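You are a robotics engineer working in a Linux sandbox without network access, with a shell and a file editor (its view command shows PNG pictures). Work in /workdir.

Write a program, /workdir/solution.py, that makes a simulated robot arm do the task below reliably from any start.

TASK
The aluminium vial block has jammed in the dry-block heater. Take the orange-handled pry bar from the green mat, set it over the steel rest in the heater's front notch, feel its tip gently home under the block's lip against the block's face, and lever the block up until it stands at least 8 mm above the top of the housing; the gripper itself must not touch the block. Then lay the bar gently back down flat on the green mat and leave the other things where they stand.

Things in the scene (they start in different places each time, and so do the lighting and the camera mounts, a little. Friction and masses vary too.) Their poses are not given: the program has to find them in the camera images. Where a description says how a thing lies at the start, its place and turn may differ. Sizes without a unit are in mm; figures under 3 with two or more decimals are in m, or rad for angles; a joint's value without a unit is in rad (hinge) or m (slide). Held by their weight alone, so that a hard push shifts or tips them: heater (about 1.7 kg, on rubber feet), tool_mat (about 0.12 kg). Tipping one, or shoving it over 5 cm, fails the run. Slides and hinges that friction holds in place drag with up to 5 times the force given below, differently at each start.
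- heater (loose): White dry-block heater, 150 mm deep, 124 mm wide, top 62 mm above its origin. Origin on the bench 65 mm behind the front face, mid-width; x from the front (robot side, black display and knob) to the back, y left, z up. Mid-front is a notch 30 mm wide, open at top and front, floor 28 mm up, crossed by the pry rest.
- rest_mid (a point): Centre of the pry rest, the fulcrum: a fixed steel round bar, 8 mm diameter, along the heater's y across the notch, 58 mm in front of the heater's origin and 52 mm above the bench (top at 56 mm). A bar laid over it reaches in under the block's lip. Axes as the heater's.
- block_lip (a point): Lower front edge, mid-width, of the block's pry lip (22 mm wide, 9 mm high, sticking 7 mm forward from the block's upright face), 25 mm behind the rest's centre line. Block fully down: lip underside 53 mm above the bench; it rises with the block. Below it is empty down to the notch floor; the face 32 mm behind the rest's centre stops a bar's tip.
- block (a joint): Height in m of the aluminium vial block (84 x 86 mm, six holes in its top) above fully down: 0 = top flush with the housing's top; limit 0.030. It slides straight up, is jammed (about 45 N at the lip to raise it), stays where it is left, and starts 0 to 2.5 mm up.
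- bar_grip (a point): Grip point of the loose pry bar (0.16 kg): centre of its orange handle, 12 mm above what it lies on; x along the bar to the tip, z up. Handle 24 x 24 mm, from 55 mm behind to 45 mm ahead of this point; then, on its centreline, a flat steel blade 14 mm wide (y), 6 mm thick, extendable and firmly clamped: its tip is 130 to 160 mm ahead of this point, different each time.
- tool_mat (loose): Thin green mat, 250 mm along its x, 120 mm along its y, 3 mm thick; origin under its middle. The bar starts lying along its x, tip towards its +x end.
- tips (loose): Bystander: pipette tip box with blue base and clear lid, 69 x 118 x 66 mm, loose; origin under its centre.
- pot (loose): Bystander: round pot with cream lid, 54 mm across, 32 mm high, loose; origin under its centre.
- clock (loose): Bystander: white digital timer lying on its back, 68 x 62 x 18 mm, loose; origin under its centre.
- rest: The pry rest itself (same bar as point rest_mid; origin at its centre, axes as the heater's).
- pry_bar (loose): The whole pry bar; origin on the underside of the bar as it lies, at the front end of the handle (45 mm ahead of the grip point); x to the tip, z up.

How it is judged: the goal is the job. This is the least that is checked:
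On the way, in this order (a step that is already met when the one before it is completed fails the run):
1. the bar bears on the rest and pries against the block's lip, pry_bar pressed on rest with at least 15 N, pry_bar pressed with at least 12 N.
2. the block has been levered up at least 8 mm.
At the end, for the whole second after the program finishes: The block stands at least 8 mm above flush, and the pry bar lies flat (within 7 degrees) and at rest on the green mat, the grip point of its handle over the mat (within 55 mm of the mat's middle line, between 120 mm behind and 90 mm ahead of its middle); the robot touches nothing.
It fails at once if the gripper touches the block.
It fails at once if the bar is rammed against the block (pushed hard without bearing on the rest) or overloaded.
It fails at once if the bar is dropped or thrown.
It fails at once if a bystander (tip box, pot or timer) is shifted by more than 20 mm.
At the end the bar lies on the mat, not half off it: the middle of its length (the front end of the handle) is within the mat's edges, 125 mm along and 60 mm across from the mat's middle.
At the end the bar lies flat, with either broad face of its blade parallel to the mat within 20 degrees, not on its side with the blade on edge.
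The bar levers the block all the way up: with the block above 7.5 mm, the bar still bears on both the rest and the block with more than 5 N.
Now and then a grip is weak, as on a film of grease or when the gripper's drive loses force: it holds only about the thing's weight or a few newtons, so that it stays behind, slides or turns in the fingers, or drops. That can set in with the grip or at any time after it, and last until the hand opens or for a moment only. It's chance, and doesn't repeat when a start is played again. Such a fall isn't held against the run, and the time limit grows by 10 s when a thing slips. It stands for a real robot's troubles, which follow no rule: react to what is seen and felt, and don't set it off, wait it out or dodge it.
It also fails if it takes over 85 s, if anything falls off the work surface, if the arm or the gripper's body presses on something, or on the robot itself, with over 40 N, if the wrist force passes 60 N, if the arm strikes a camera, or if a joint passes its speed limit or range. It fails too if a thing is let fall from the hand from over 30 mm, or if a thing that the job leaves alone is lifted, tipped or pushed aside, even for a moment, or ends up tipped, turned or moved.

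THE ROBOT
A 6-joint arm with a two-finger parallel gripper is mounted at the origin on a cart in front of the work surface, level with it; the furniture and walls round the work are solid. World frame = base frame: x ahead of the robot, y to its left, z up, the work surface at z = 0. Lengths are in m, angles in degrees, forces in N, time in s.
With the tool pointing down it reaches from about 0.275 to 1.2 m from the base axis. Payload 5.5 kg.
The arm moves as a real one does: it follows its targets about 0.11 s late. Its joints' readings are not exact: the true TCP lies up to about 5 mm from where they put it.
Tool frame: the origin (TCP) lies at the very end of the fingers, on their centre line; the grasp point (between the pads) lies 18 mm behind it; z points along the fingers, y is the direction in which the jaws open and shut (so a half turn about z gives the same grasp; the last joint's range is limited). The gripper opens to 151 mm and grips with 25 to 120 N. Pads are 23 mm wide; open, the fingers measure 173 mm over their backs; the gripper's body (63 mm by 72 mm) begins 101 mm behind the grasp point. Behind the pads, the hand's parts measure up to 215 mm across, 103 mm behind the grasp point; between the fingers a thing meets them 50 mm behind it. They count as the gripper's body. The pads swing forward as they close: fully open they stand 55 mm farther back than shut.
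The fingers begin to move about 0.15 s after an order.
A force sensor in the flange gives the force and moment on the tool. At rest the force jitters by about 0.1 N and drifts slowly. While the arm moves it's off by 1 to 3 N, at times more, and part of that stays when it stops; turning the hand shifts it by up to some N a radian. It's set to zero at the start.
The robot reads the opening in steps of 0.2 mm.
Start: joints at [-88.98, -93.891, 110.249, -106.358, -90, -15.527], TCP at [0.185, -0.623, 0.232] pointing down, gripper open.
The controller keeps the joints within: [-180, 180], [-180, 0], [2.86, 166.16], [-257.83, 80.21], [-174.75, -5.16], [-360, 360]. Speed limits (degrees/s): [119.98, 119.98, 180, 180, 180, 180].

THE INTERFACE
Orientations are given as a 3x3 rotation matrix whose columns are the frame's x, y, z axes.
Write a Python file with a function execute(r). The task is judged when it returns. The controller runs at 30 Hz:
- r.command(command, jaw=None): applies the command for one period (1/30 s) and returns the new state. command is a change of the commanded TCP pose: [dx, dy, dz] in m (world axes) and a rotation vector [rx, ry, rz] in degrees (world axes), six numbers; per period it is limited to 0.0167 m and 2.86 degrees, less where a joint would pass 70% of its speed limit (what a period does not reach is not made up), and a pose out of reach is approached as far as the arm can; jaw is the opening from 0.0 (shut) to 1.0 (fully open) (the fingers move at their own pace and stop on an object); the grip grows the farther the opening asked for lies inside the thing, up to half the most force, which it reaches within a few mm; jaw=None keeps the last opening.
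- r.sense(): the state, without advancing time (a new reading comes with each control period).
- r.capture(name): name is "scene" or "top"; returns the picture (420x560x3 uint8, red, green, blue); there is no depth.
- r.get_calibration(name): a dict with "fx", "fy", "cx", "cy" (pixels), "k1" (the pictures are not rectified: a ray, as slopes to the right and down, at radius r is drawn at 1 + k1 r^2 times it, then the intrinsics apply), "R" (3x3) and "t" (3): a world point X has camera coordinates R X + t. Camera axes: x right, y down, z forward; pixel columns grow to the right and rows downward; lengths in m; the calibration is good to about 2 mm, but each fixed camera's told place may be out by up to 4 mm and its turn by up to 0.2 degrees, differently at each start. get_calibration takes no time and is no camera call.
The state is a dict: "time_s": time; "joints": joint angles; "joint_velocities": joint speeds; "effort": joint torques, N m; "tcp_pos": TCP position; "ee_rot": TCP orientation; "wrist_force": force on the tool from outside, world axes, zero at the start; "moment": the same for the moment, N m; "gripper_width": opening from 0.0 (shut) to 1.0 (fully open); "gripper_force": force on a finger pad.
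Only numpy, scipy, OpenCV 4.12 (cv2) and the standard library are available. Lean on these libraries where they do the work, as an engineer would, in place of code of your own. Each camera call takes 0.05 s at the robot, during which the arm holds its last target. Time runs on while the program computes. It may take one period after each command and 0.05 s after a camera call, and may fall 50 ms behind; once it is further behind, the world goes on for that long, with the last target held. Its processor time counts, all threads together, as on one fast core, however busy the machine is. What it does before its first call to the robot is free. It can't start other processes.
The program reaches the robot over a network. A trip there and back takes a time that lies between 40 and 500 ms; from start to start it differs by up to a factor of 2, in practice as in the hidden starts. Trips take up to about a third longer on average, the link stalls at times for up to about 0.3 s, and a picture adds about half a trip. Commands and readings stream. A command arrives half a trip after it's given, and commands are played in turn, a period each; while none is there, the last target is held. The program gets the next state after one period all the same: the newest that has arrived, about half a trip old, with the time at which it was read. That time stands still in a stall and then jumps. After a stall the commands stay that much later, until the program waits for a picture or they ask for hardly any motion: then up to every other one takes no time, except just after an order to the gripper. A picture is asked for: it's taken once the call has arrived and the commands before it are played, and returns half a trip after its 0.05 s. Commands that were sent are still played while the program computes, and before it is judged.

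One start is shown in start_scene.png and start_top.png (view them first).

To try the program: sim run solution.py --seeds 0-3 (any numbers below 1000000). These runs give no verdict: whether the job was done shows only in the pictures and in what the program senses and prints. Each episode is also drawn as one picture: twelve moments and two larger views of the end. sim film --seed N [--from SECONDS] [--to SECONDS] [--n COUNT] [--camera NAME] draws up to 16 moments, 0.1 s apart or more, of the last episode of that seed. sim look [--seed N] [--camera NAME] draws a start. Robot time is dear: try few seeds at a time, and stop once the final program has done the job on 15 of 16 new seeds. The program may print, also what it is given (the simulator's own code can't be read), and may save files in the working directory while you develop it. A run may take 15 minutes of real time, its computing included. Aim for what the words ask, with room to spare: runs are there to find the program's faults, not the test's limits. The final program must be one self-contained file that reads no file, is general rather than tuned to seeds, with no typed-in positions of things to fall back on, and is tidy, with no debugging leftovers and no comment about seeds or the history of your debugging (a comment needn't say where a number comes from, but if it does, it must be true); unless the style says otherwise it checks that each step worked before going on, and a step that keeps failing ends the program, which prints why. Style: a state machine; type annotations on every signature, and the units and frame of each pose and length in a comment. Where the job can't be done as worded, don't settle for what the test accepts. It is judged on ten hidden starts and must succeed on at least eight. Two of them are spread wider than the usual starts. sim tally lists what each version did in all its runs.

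View /workdir/start_scene.png

View /workdir/start_top.png

```bash
cd /workdir; ls -la; sim --help; sim run --help; sim look --help; sim film --help; nproc; python3 -V
```

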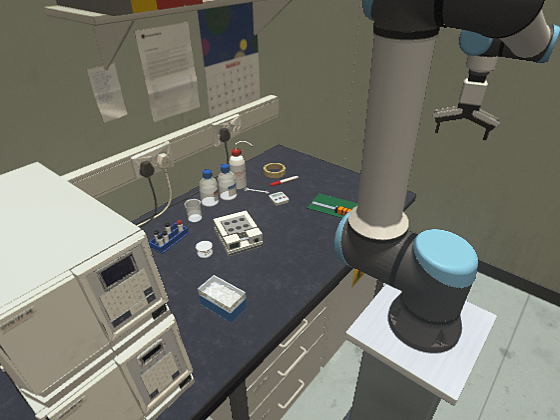

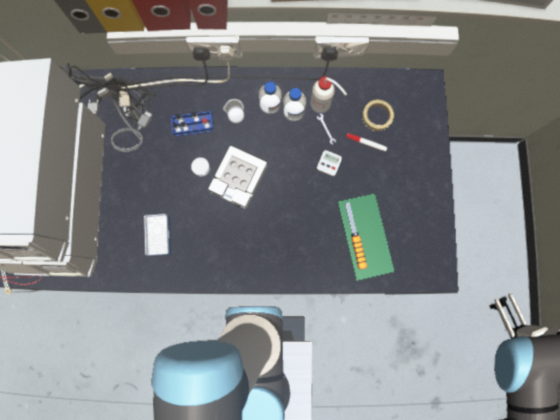

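```text
total 668
drwxr-xr-x  3 agent agent   4096 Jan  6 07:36 .
drwxr-xr-x 23 root  root    4096 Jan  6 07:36 ..
drwxr-xr-x  2 agent agent   4096 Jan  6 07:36 pics
-rw-r--r--  1 agent agent 359199 Jan  1  1970 start_scene.png
-rw-r--r--  1 agent agent 310523 Jan  1  1970 start_top.png
usage: sim [-h] {run,look,film,tally} ...

positional arguments:
  {run,look,film,tally}

options:
  -h, --help            show this help message and exit
usage: sim run [-h] [--seeds SEEDS] [--film] program

positional arguments:
  program

options:
  -h, --help     show this help message and exit
  --seeds SEEDS
  --film
usage: sim look [-h] [--seed SEED] [--camera CAMERA]

options:
  -h, --help       show this help message and exit
  --seed SEED
  --camera CAMERA
usage: sim film [-h] [--seed SEED] [--from START] [--to STOP] [--n N]
                [--camera CAMERA]

options:
  -h, --help       show this help message and exit
  --seed SEED
  --from START
  --to STOP
  --n N
  --camera CAMERA
4
Python 3.13.15
```

```bash
cd /workdir; for s in 0 1 2 3; do sim look --seed $s; done; ls pics; sim tally; python3 -c "
import cv2
a=cv2.imread('start_top.png');b=cv2.imread('start_scene.png')
A=cv2.resize(a[130:290,180:410],None,fx=6,fy=6,interpolation=cv2.INTER_CUBIC)
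B=cv2.resize(b[170:280,170:400],None,fx=6,fy=6,interpolation=cv2.INTER_CUBIC)
import numpy as np
cv2.imwrite('z.png',np.vstack([A,B]))"
```

View /workdir/z.png

```text
picture: /workdir/pics/look_1.png
picture: /workdir/pics/look_2.png
picture: /workdir/pics/look_3.png
picture: /workdir/pics/look_4.png
look_1.png
look_2.png
look_3.png
look_4.png
no runs yet
```

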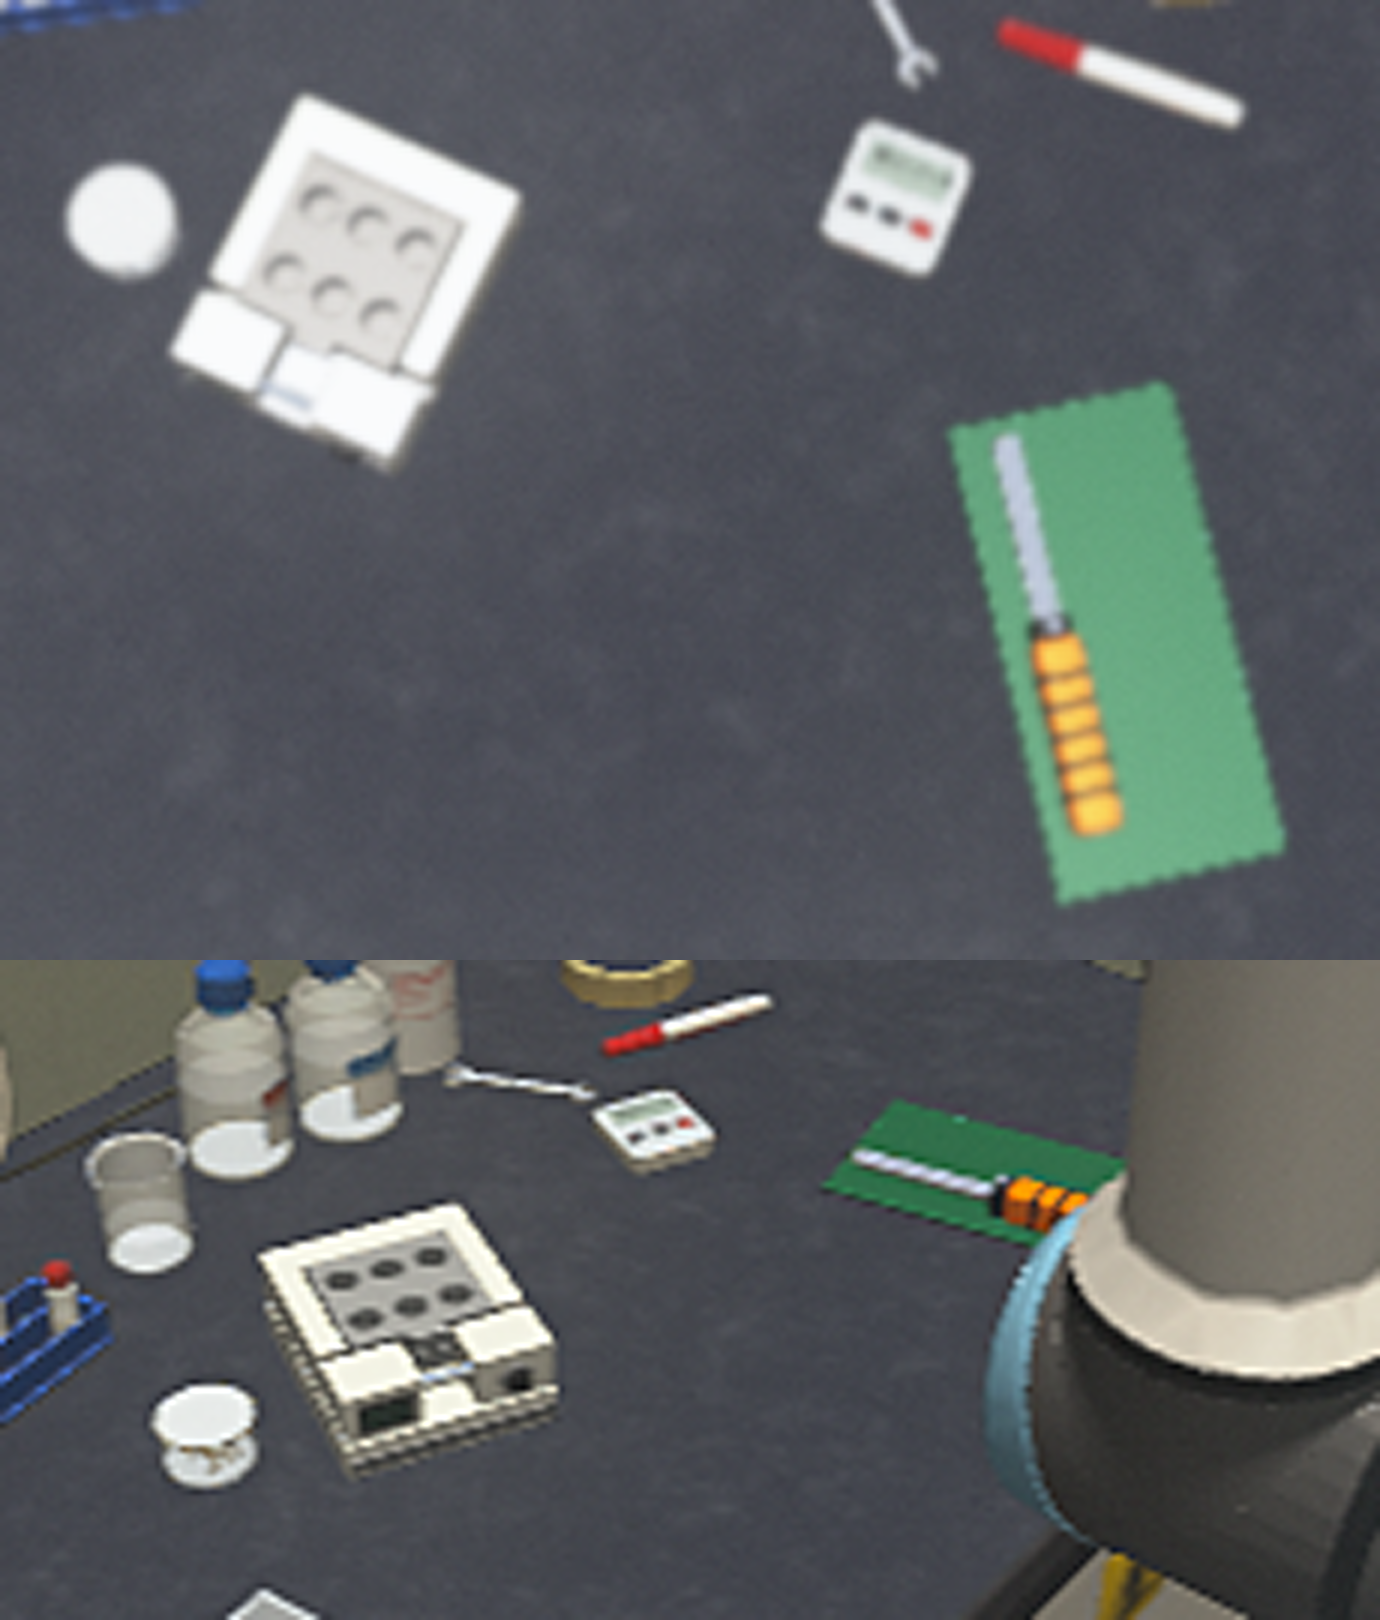

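```bash
cd /workdir; python3 -c "
import cv2,numpy as np
ims=[cv2.imread(f'pics/look_{i}.png') for i in (1,2,3,4)]
print(ims[0].shape)
cv2.imwrite('z.png',np.vstack(ims))"
```

View /workdir/z.png

```text
(420, 560, 3)
```

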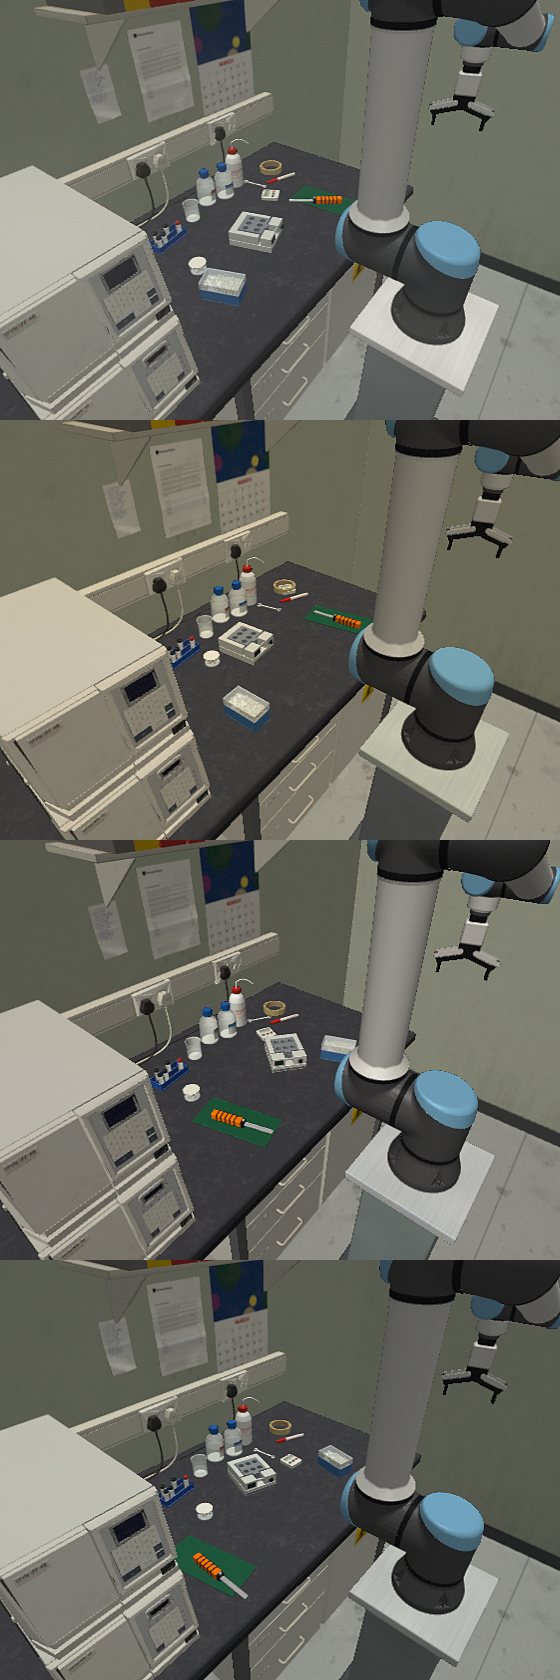

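```bash
cd /workdir; mkdir -p data; for s in $(seq 0 23); do p=$(sim look --seed $s --camera top | awk '{print $2}'); cp $p data/look_top_$s.png; done
python3 -c "
import cv2,numpy as np
ims=[cv2.imread(f'data/look_top_{i}.png')[40:320,60:490] for i in range(24)]
cv2.imwrite('z.png',np.vstack([np.hstack(ims[i:i+4]) for i in range(0,24,4)]))"
cat > grab.py <<'E'
import numpy as np, pickle, time, glob
def execute(r):
    d={}
    s=r.sense(); print(s)
    for n in ('top','scene'):
        d[n+'_cal']=r.get_calibration(n); print(d[n+'_cal'])
        d[n]=[r.capture(n) for i in range(2)]
        print(r.sense()['time_s'])
    k=len(glob.glob('/workdir/data/g_*.pkl'))
    pickle.dump(d,open(f'/workdir/data/g_{time.time():.3f}.pkl','wb'))
E
sim run grab.py --seeds 0-3; ls data/*.pkl
```

View /workdir/z.png

```text
seed 0: ran (2.93 s)
  peaks (forces smoothed over 0.04 s; joint_speed as a share of its limit): {'wrist_N': 0.04, 'joint_speed': 0.0}
  printed:
    {'time_s': 0.0, 'joints': array([ -88.98054309,  -93.89069154,  110.24891404, -106.35809178,
            -90.00012969,  -15.52766572]), 'joint_velocities': array([ 0.10938847, -0.0397343 , -0.19143173, -0.06499932, -0.17483611,
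           -0.00275096]), 'effort': array([ 1.37329068e-02, -4.03755156e+01, -4.71671324e+01, -4.52756961e+00,
            9.50248374e-03,  6.09795681e-03]), 'tcp_pos': array([ 0.18511448, -0.62309584,  0.23200743]), 'ee_rot': array([[ 2.84803825e-01, -9.58585824e-01, -2.30381028e-06],
           [-9.58585824e-01, -2.84803825e-01,  2.24101708e-06],
           [-2.80434119e-06,  1.57014964e-06, -1.00000000e+00]]), 'wrist_force': array([0., 0., 0.]), 'moment': array([-6.06161435e-05, -8.52888504e-04,  5.15921126e-04]), 'gripper_force': 0.0, 'gripper_width': 0.9994827586206897}
    {'fx': 458.07218145062143, 'fy': 458.07218145062143, 'cx': 279.7030222696561, 'cy': 198.63065805906254, 'k1': -0.1444104942496502, 'R': array([[ 0.00403282, -0.99998916,  0.00232591],
           [-0.98657266, -0.00435845, -0.16326477],
           [ 0.16327314, -0.00163626, -0.98657955]]), 't': array([-0.03541835,  0.58414813,  1.31601218])}
    0.6833
    {'fx': 384.9224326050318, 'fy': 384.9224326050318, 'cx': 280.01474220548596, 'cy': 215.5367624089616, 'k1': -0.011051641734839952, 'R': array([[-0.78879128, -0.61428505, -0.02149849],
           [-0.34907379,  0.47647889, -0.80691719],
           [ 0.50592075, -0.62898469, -0.59027321]]), 't': array([0.39588335, 0.26986673, 1.05521234])}
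    1.5167
seed 1: ran (2.52 s)
  peaks (forces smoothed over 0.04 s; joint_speed as a share of its limit): {'wrist_N': 0.04, 'joint_speed': 0.0}
  printed:
    {'time_s': 0.0, 'joints': array([ -88.9803024 ,  -93.89047096,  110.24857838, -106.35833136,
            -90.0000617 ,  -15.52702908]), 'joint_velocities': array([-0.01521751,  0.04810423, -0.16485542,  0.00249498,  0.17190344,
            0.15447317]), 'effort': array([ 1.70963039e-02, -4.03958540e+01, -4.71594560e+01, -4.52526626e+00,
            2.66416071e-02,  1.43373600e-02]), 'tcp_pos': array([ 0.18511766, -0.62310021,  0.23200944]), 'ee_rot': array([[ 2.84797201e-01, -9.58587792e-01, -1.00716685e-06],
           [-9.58587792e-01, -2.84797201e-01, -3.92693075e-06],
           [ 3.47746958e-06,  2.08383673e-06, -1.00000000e+00]]), 'wrist_force': array([0., 0., 0.]), 'moment': array([0.00988546, 0.00658993, 0.00372495]), 'gripper_force': 0.0, 'gripper_width': 0.9994827586206897}
    {'fx': 458.07218145062143, 'fy': 458.07218145062143, 'cx': 279.7030222696561, 'cy': 198.63065805906254, 'k1': -0.1444104942496502, 'R': array([[-0.01921011, -0.99980272,  0.00504949],
           [-0.99005048,  0.01831811, -0.13951522],
           [ 0.1393952 , -0.00767935, -0.99020705]]), 't': array([-0.04219009,  0.55503307,  1.32624739])}
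    0.5
    {'fx': 384.9224326050318, 'fy': 384.9224326050318, 'cx': 280.01474220548596, 'cy': 215.5367624089616, 'k1': -0.011051641734839952, 'R': array([[-0.76351565, -0.64577688, -0.00400945],
           [-0.37943815,  0.45362434, -0.80638182],
           [ 0.52256152, -0.6141638 , -0.59138167]]), 't': array([0.4319628 , 0.28476199, 1.05238351])}
    1.1417
seed 2: ran (2.89 s)
  peaks (forces smoothed over 0.04 s; joint_speed as a share of its limit): {'wrist_N': 0.04, 'joint_speed': 0.0}
  printed:
    {'time_s': 0.0, 'joints': array([ -88.97997844,  -93.89046272,  110.24873318, -106.35811422,
            -90.00032357,  -15.52683598]), 'joint_velocities': array([-0.0376879 , -0.06439764,  0.10360164,  0.07500749,  0.08459286,
           -0.13524594]), 'effort': array([ 1.37886249e-02, -4.04095258e+01, -4.71677385e+01, -4.52787881e+00,
            1.09098357e-02, -1.12784205e-02]), 'tcp_pos': array([ 0.18511931, -0.62309617,  0.23200709]), 'ee_rot': array([[ 2.84799390e-01, -9.58587141e-01, -5.69493993e-06],
           [-9.58587141e-01, -2.84799390e-01,  2.62596701e-06],
           [-4.13913363e-06,  4.71122238e-06, -1.00000000e+00]]), 'wrist_force': array([0., 0., 0.]), 'moment': array([-0.00015175,  0.00143614,  0.00108299]), 'gripper_force': 0.0, 'gripper_width': 0.9994827586206897}
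    {'fx': 458.07218145062143, 'fy': 458.07218145062143, 'cx': 279.7030222696561, 'cy': 198.63065805906254, 'k1': -0.1444104942496502, 'R': array([[-0.02879789, -0.99956132, -0.0069172 ],
           [-0.98698774,  0.02952946, -0.15806077],
           [ 0.1581957 ,  0.00227537, -0.98740516]]), 't': array([-0.02887387,  0.56931054,  1.34469285])}
    0.6833
    {'fx': 384.9224326050318, 'fy': 384.9224326050318, 'cx': 280.01474220548596, 'cy': 215.5367624089616, 'k1': -0.011051641734839952, 'R': array([[-0.76863823, -0.63968058,  0.00200939],
           [-0.38099551,  0.45527524, -0.8047154 ],
           [ 0.51384598, -0.61930059, -0.59365738]]), 't': array([0.39391775, 0.28828096, 1.05872022])}
    1.4833
seed 3: ran (2.47 s)
  peaks (forces smoothed over 0.04 s; joint_speed as a share of its limit): {'wrist_N': 0.04, 'joint_speed': 0.0}
  printed:
    {'time_s': 0.0, 'joints': array([ -88.98021188,  -93.89050603,  110.24849278, -106.35814157,
            -89.99973776,  -15.5271559 ]), 'joint_velocities': array([-0.06736253,  0.10637076,  0.00873528,  0.11087626, -0.06018672,
           -0.09293089]), 'effort': array([ 8.07280601e-04, -4.04324956e+01, -4.71712327e+01, -4.51047812e+00,
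            1.82288332e-02, -2.33027112e-03]), 'tcp_pos': array([ 0.1851209 , -0.62309936,  0.23201042]), 'ee_rot': array([[ 2.84800837e-01, -9.58586711e-01,  4.62434189e-06],
           [-9.58586711e-01, -2.84800837e-01, -2.62019770e-06],
           [ 3.82870313e-06, -3.68659819e-06, -1.00000000e+00]]), 'wrist_force': array([0., 0., 0.]), 'moment': array([-0.00778228,  0.00121892,  0.00593263]), 'gripper_force': 0.0, 'gripper_width': 0.9994827586206897}
    {'fx': 458.07218145062143, 'fy': 458.07218145062143, 'cx': 279.7030222696561, 'cy': 198.63065805906254, 'k1': -0.1444104942496502, 'R': array([[-0.01245968, -0.99990715, -0.00551768],
           [-0.98913852,  0.01313334, -0.14639841],
           [ 0.14645729,  0.00363367, -0.98921032]]), 't': array([-0.03694934,  0.56736855,  1.34453049])}
    0.5
    {'fx': 384.9224326050318, 'fy': 384.9224326050318, 'cx': 280.01474220548596, 'cy': 215.5367624089616, 'k1': -0.011051641734839952, 'R': array([[-0.75781532, -0.65219909,  0.01876929],
           [-0.39736397,  0.43851406, -0.80610625],
           [ 0.51751117, -0.61833791, -0.59147309]]), 't': array([0.40464017, 0.30227506, 1.06134649])}
    1.0917
4 run
data/g_1799221103.324.pkl
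data/g_1799221103.351.pkl
data/g_1799221103.717.pkl
data/g_1799221103.789.pkl
```

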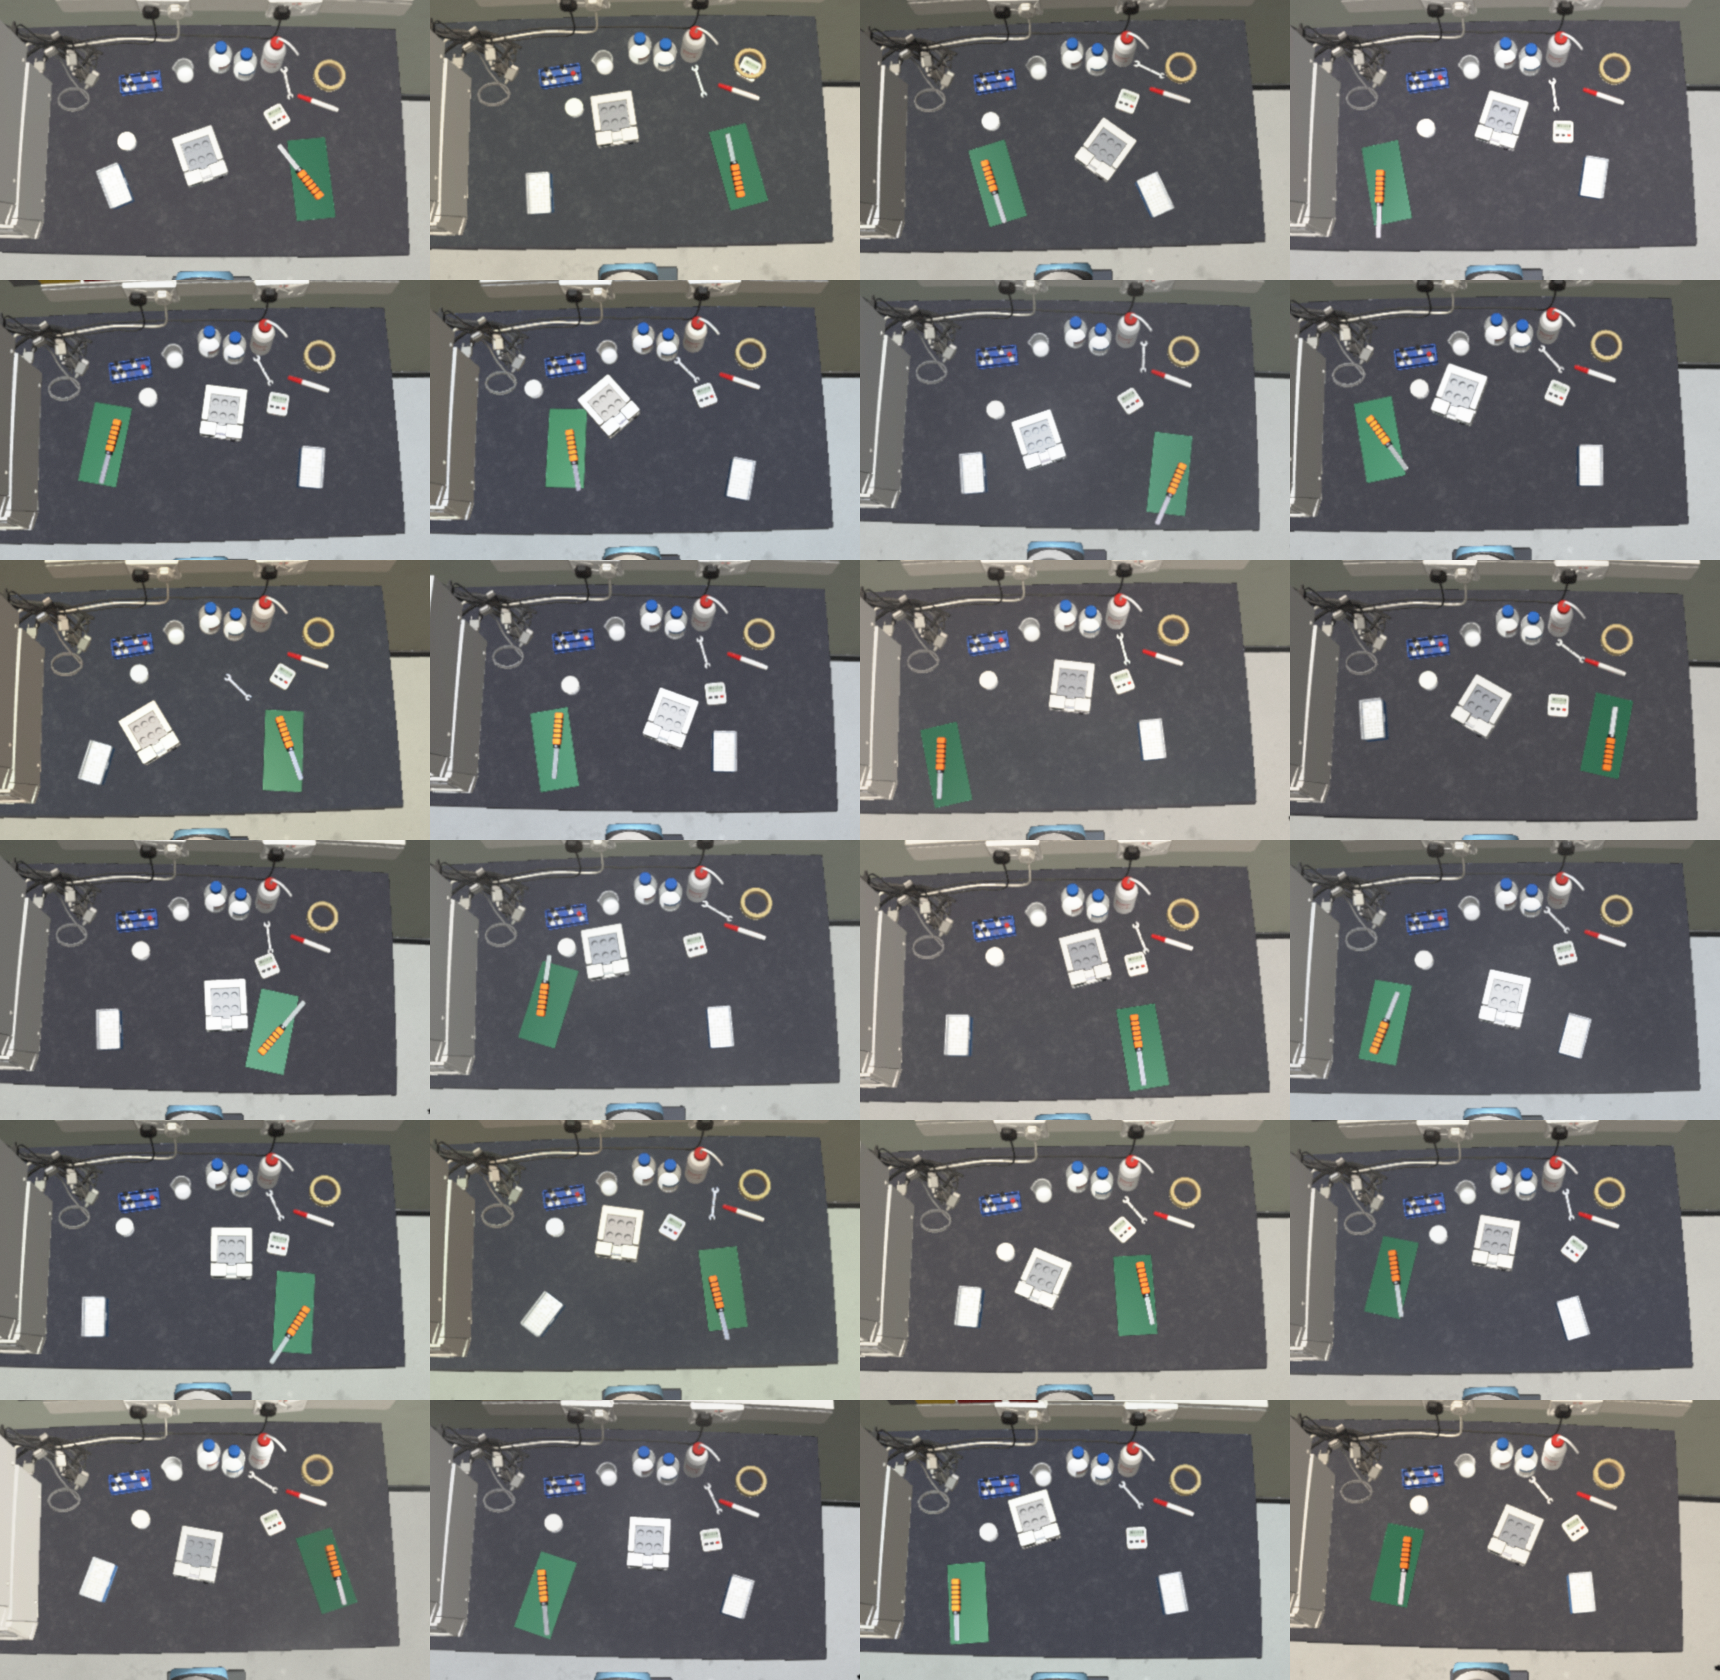

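```bash
cd /workdir; cat > util.py <<'E'
import numpy as np, cv2, pickle, glob
def proj(c,X):
    p=X@c['R'].T+c['t']; u=p[...,:2]/p[...,2:]; u=u*(1+c['k1']*(u**2).sum(-1,keepdims=True))
    return u*[c['fx'],c['fy']]+[c['cx'],c['cy']]
def rect(c,im,x0,x1,y0,y1,z,res):
    X,Y=np.meshgrid(np.arange(x1,x0,-res),np.arange(y1,y0,-res),indexing='ij')
    u=proj(c,np.stack([X,Y,X*0+z],-1)).astype(np.float32)
    return cv2.remap(im,u[...,0],u[...,1],cv2.INTER_CUBIC)
E
python3 -c "
from util import *
o=[]
for f in sorted(glob.glob('data/g_*.pkl')):
    d=pickle.load(open(f,'rb'))
    for n in ('top','scene'):
        c=d[n+'_cal'];print(n,-c['R'].T@c['t'], np.std(d[n][0].astype(float)-d[n][1]))
    o.append(np.hstack([rect(d[n+'_cal'],d[n][0],0.25,1.05,-0.65,0.65,0.062,0.0016) for n in ('top','scene')]))
cv2.imwrite('z.png',np.vstack(o)[...,::-1])
"
```

View /workdir/z.png

```text
top [ 0.36382943 -0.04928294  1.41288142] 1.5622758148183404
scene [-0.12250292  0.78762486  0.8638289 ] 1.6771636381141193
top [ 0.36382776 -0.04216421  1.39090812] 1.6006400082352867
scene [-0.1120752   0.79611248  0.85371914] 1.6273209175565748
top [ 0.3483464  -0.04873231  1.4175426 ] 1.6432654907417854
scene [-0.13140514  0.77640041  0.85970967] 1.6398074176737059
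top [ 0.36157798 -0.03071864  1.39380389] 1.5706048247984323
scene [-0.12738107  0.77831184  0.84913457] 1.545053271791053
```

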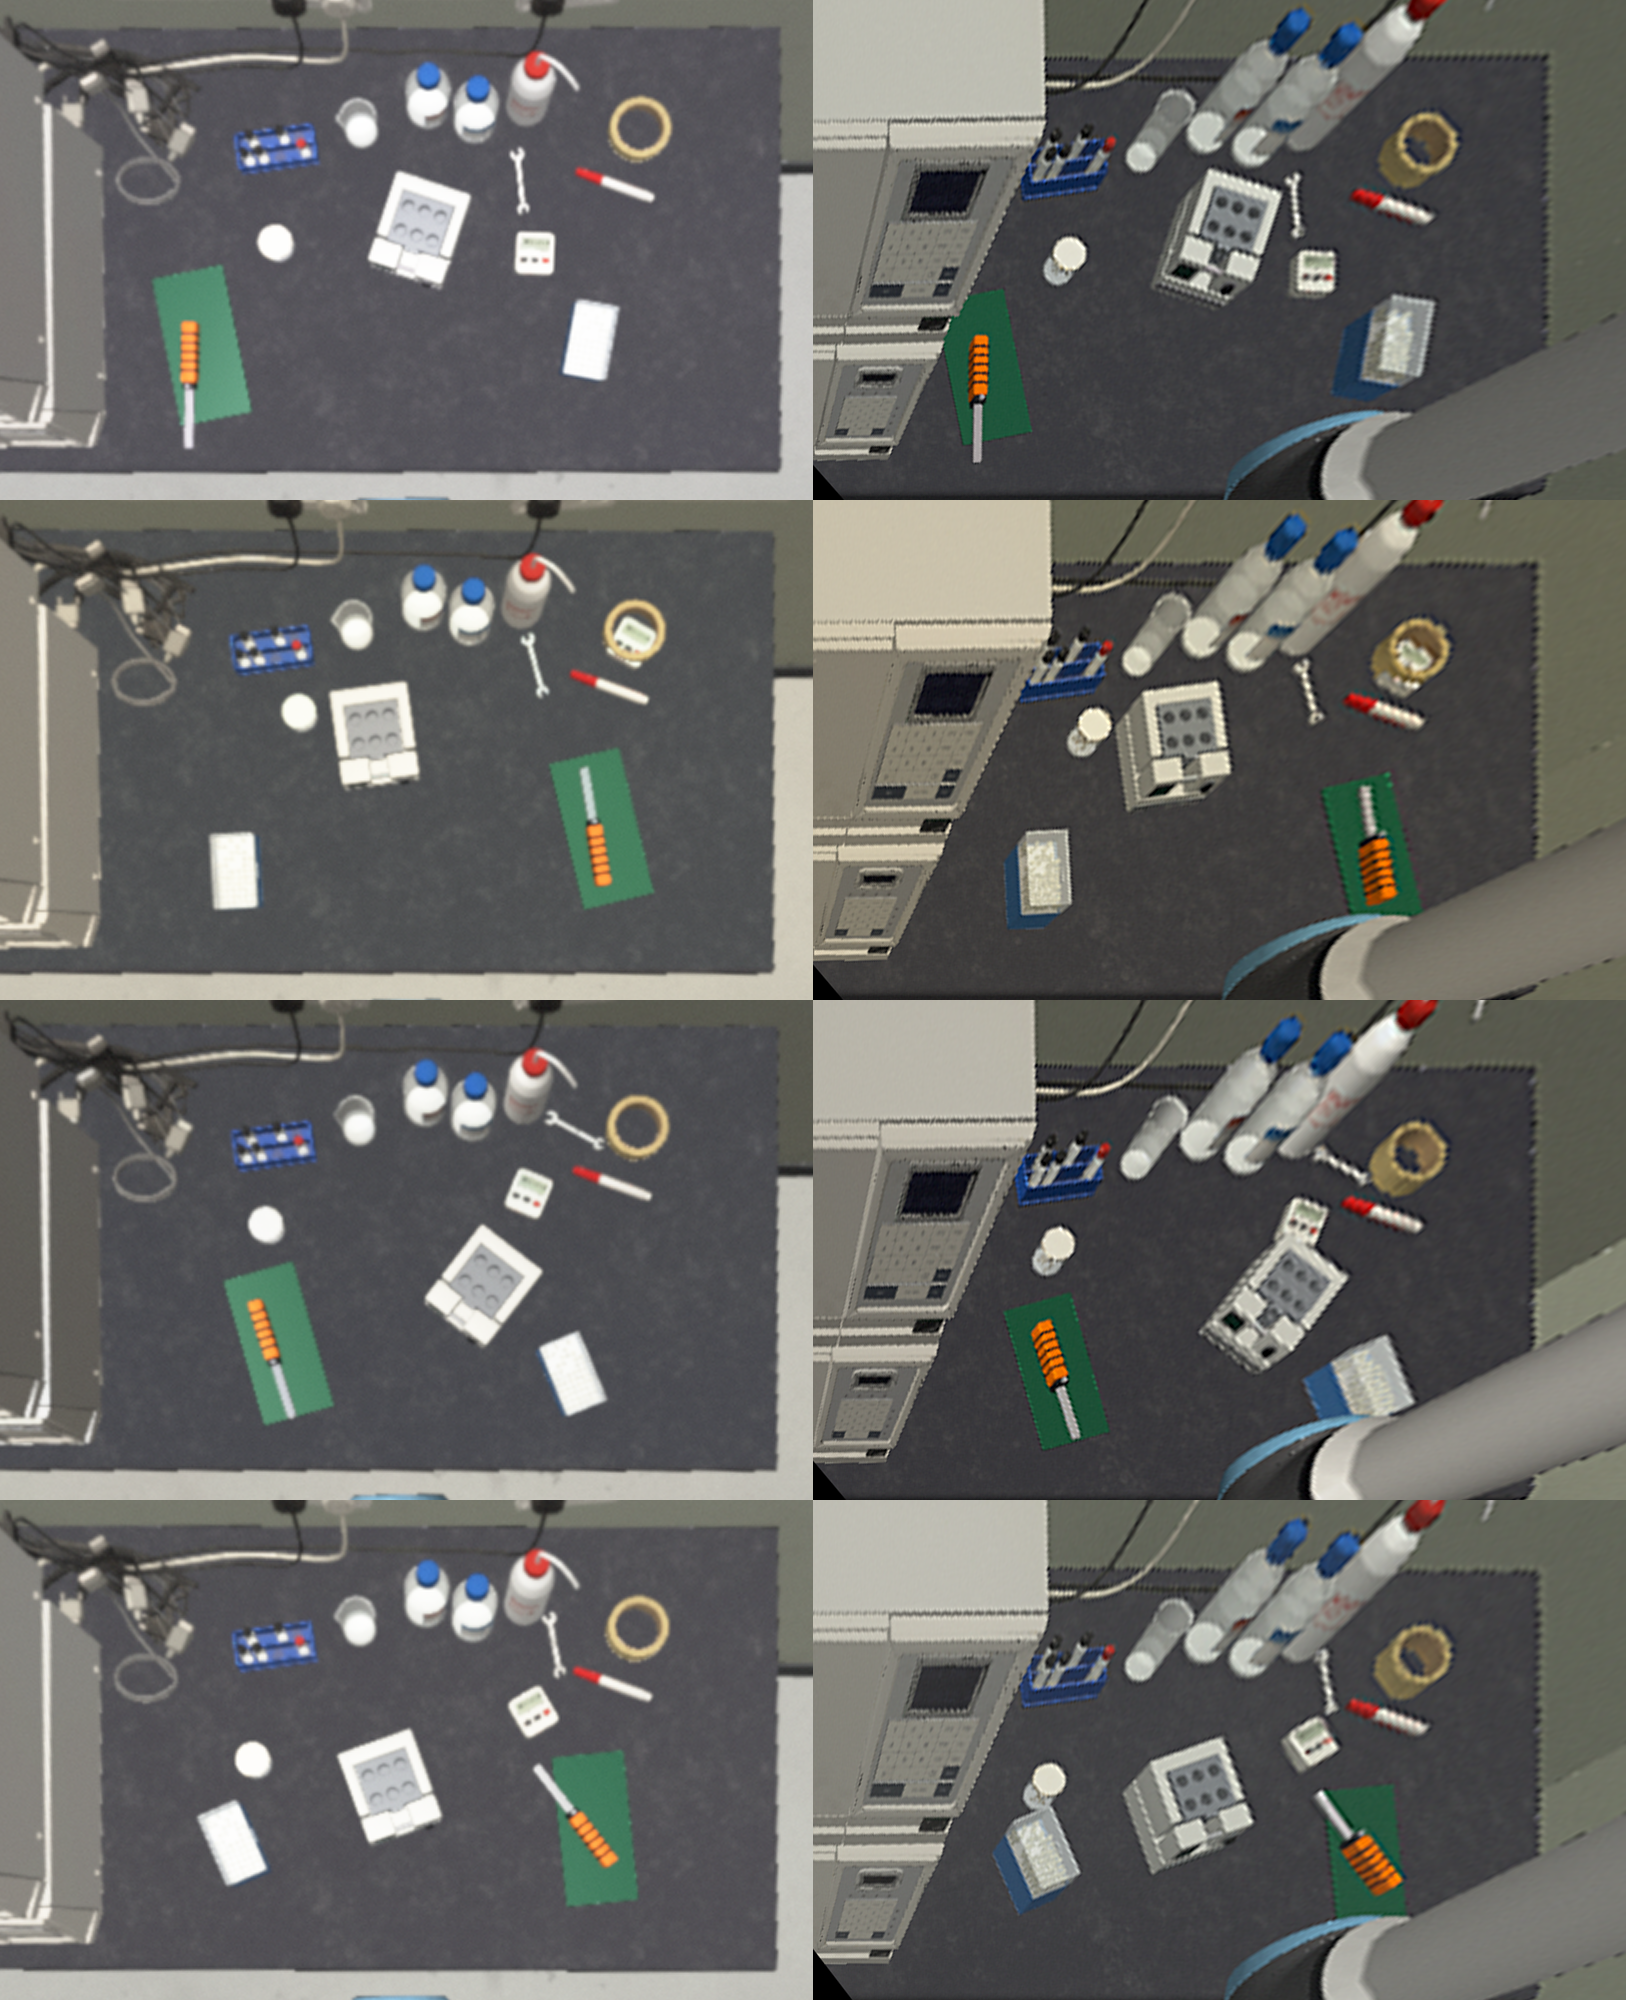

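```bash
cd /workdir; cat > v0.py <<'E'
from util import *
def local(c,im,p,yaw,xr,yr,z,res):
    X,Y=np.meshgrid(np.arange(xr[1],xr[0],-res),np.arange(yr[1],yr[0],-res),indexing='ij')
    cs,sn=np.cos(yaw),np.sin(yaw)
    u=proj(c,np.stack([p[0]+cs*X-sn*Y,p[1]+sn*X+cs*Y,X*0+z],-1)).astype(np.float32)
    return cv2.remap(im,u[...,0],u[...,1],cv2.INTER_CUBIC)
o=[]
for f in sorted(glob.glob('data/g_*.pkl')):
    d=pickle.load(open(f,'rb'))
    R=rect(d['top_cal'],d['top'][0],0.25,1.05,-0.65,0.65,0.062,0.001)
    m=(R.min(-1)>150).astype(np.uint8); m=cv2.morphologyEx(m,cv2.MORPH_CLOSE,np.ones((7,7)))
    cs,_=cv2.findContours(m,cv2.RETR_EXTERNAL,cv2.CHAIN_APPROX_NONE)
    c=min(cs,key=lambda c:abs(cv2.contourArea(c)-18000)); (u,v),(w,h),a=cv2.minAreaRect(c)
    if w>h: w,h,a=h,w,a-90
    print(w,h,a)
    p=(1.05-v*.001,.65-u*.001)
    row=[]
    for n in('top','scene'):
        L=local(d[n+'_cal'],d[n][0],p,-np.radians(a),(-.11,.09),(-.09,.11),.062,.0004)
        for k in range(-10,10):
            i=int(225-k*25); cv2.line(L,(0,i),(12 if k else 30,i),(255,0,0)); i=int(275-k*25); cv2.line(L,(i,0),(i,12 if k else 30),(255,0,0))
        row.append(L)
    o.append(np.vstack(row))
cv2.imwrite('z.png',np.hstack(o)[...,::-1])
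E
python3 v0.py
```

View /workdir/z.png

```text
128.50711059570312 160.42889404296875 18.19916534423828
125.87722778320312 158.8068389892578 -7.8533172607421875
125.77608489990234 157.12445068359375 37.746803283691406
126.5814437866211 157.65383911132812 -19.732688903808594
```

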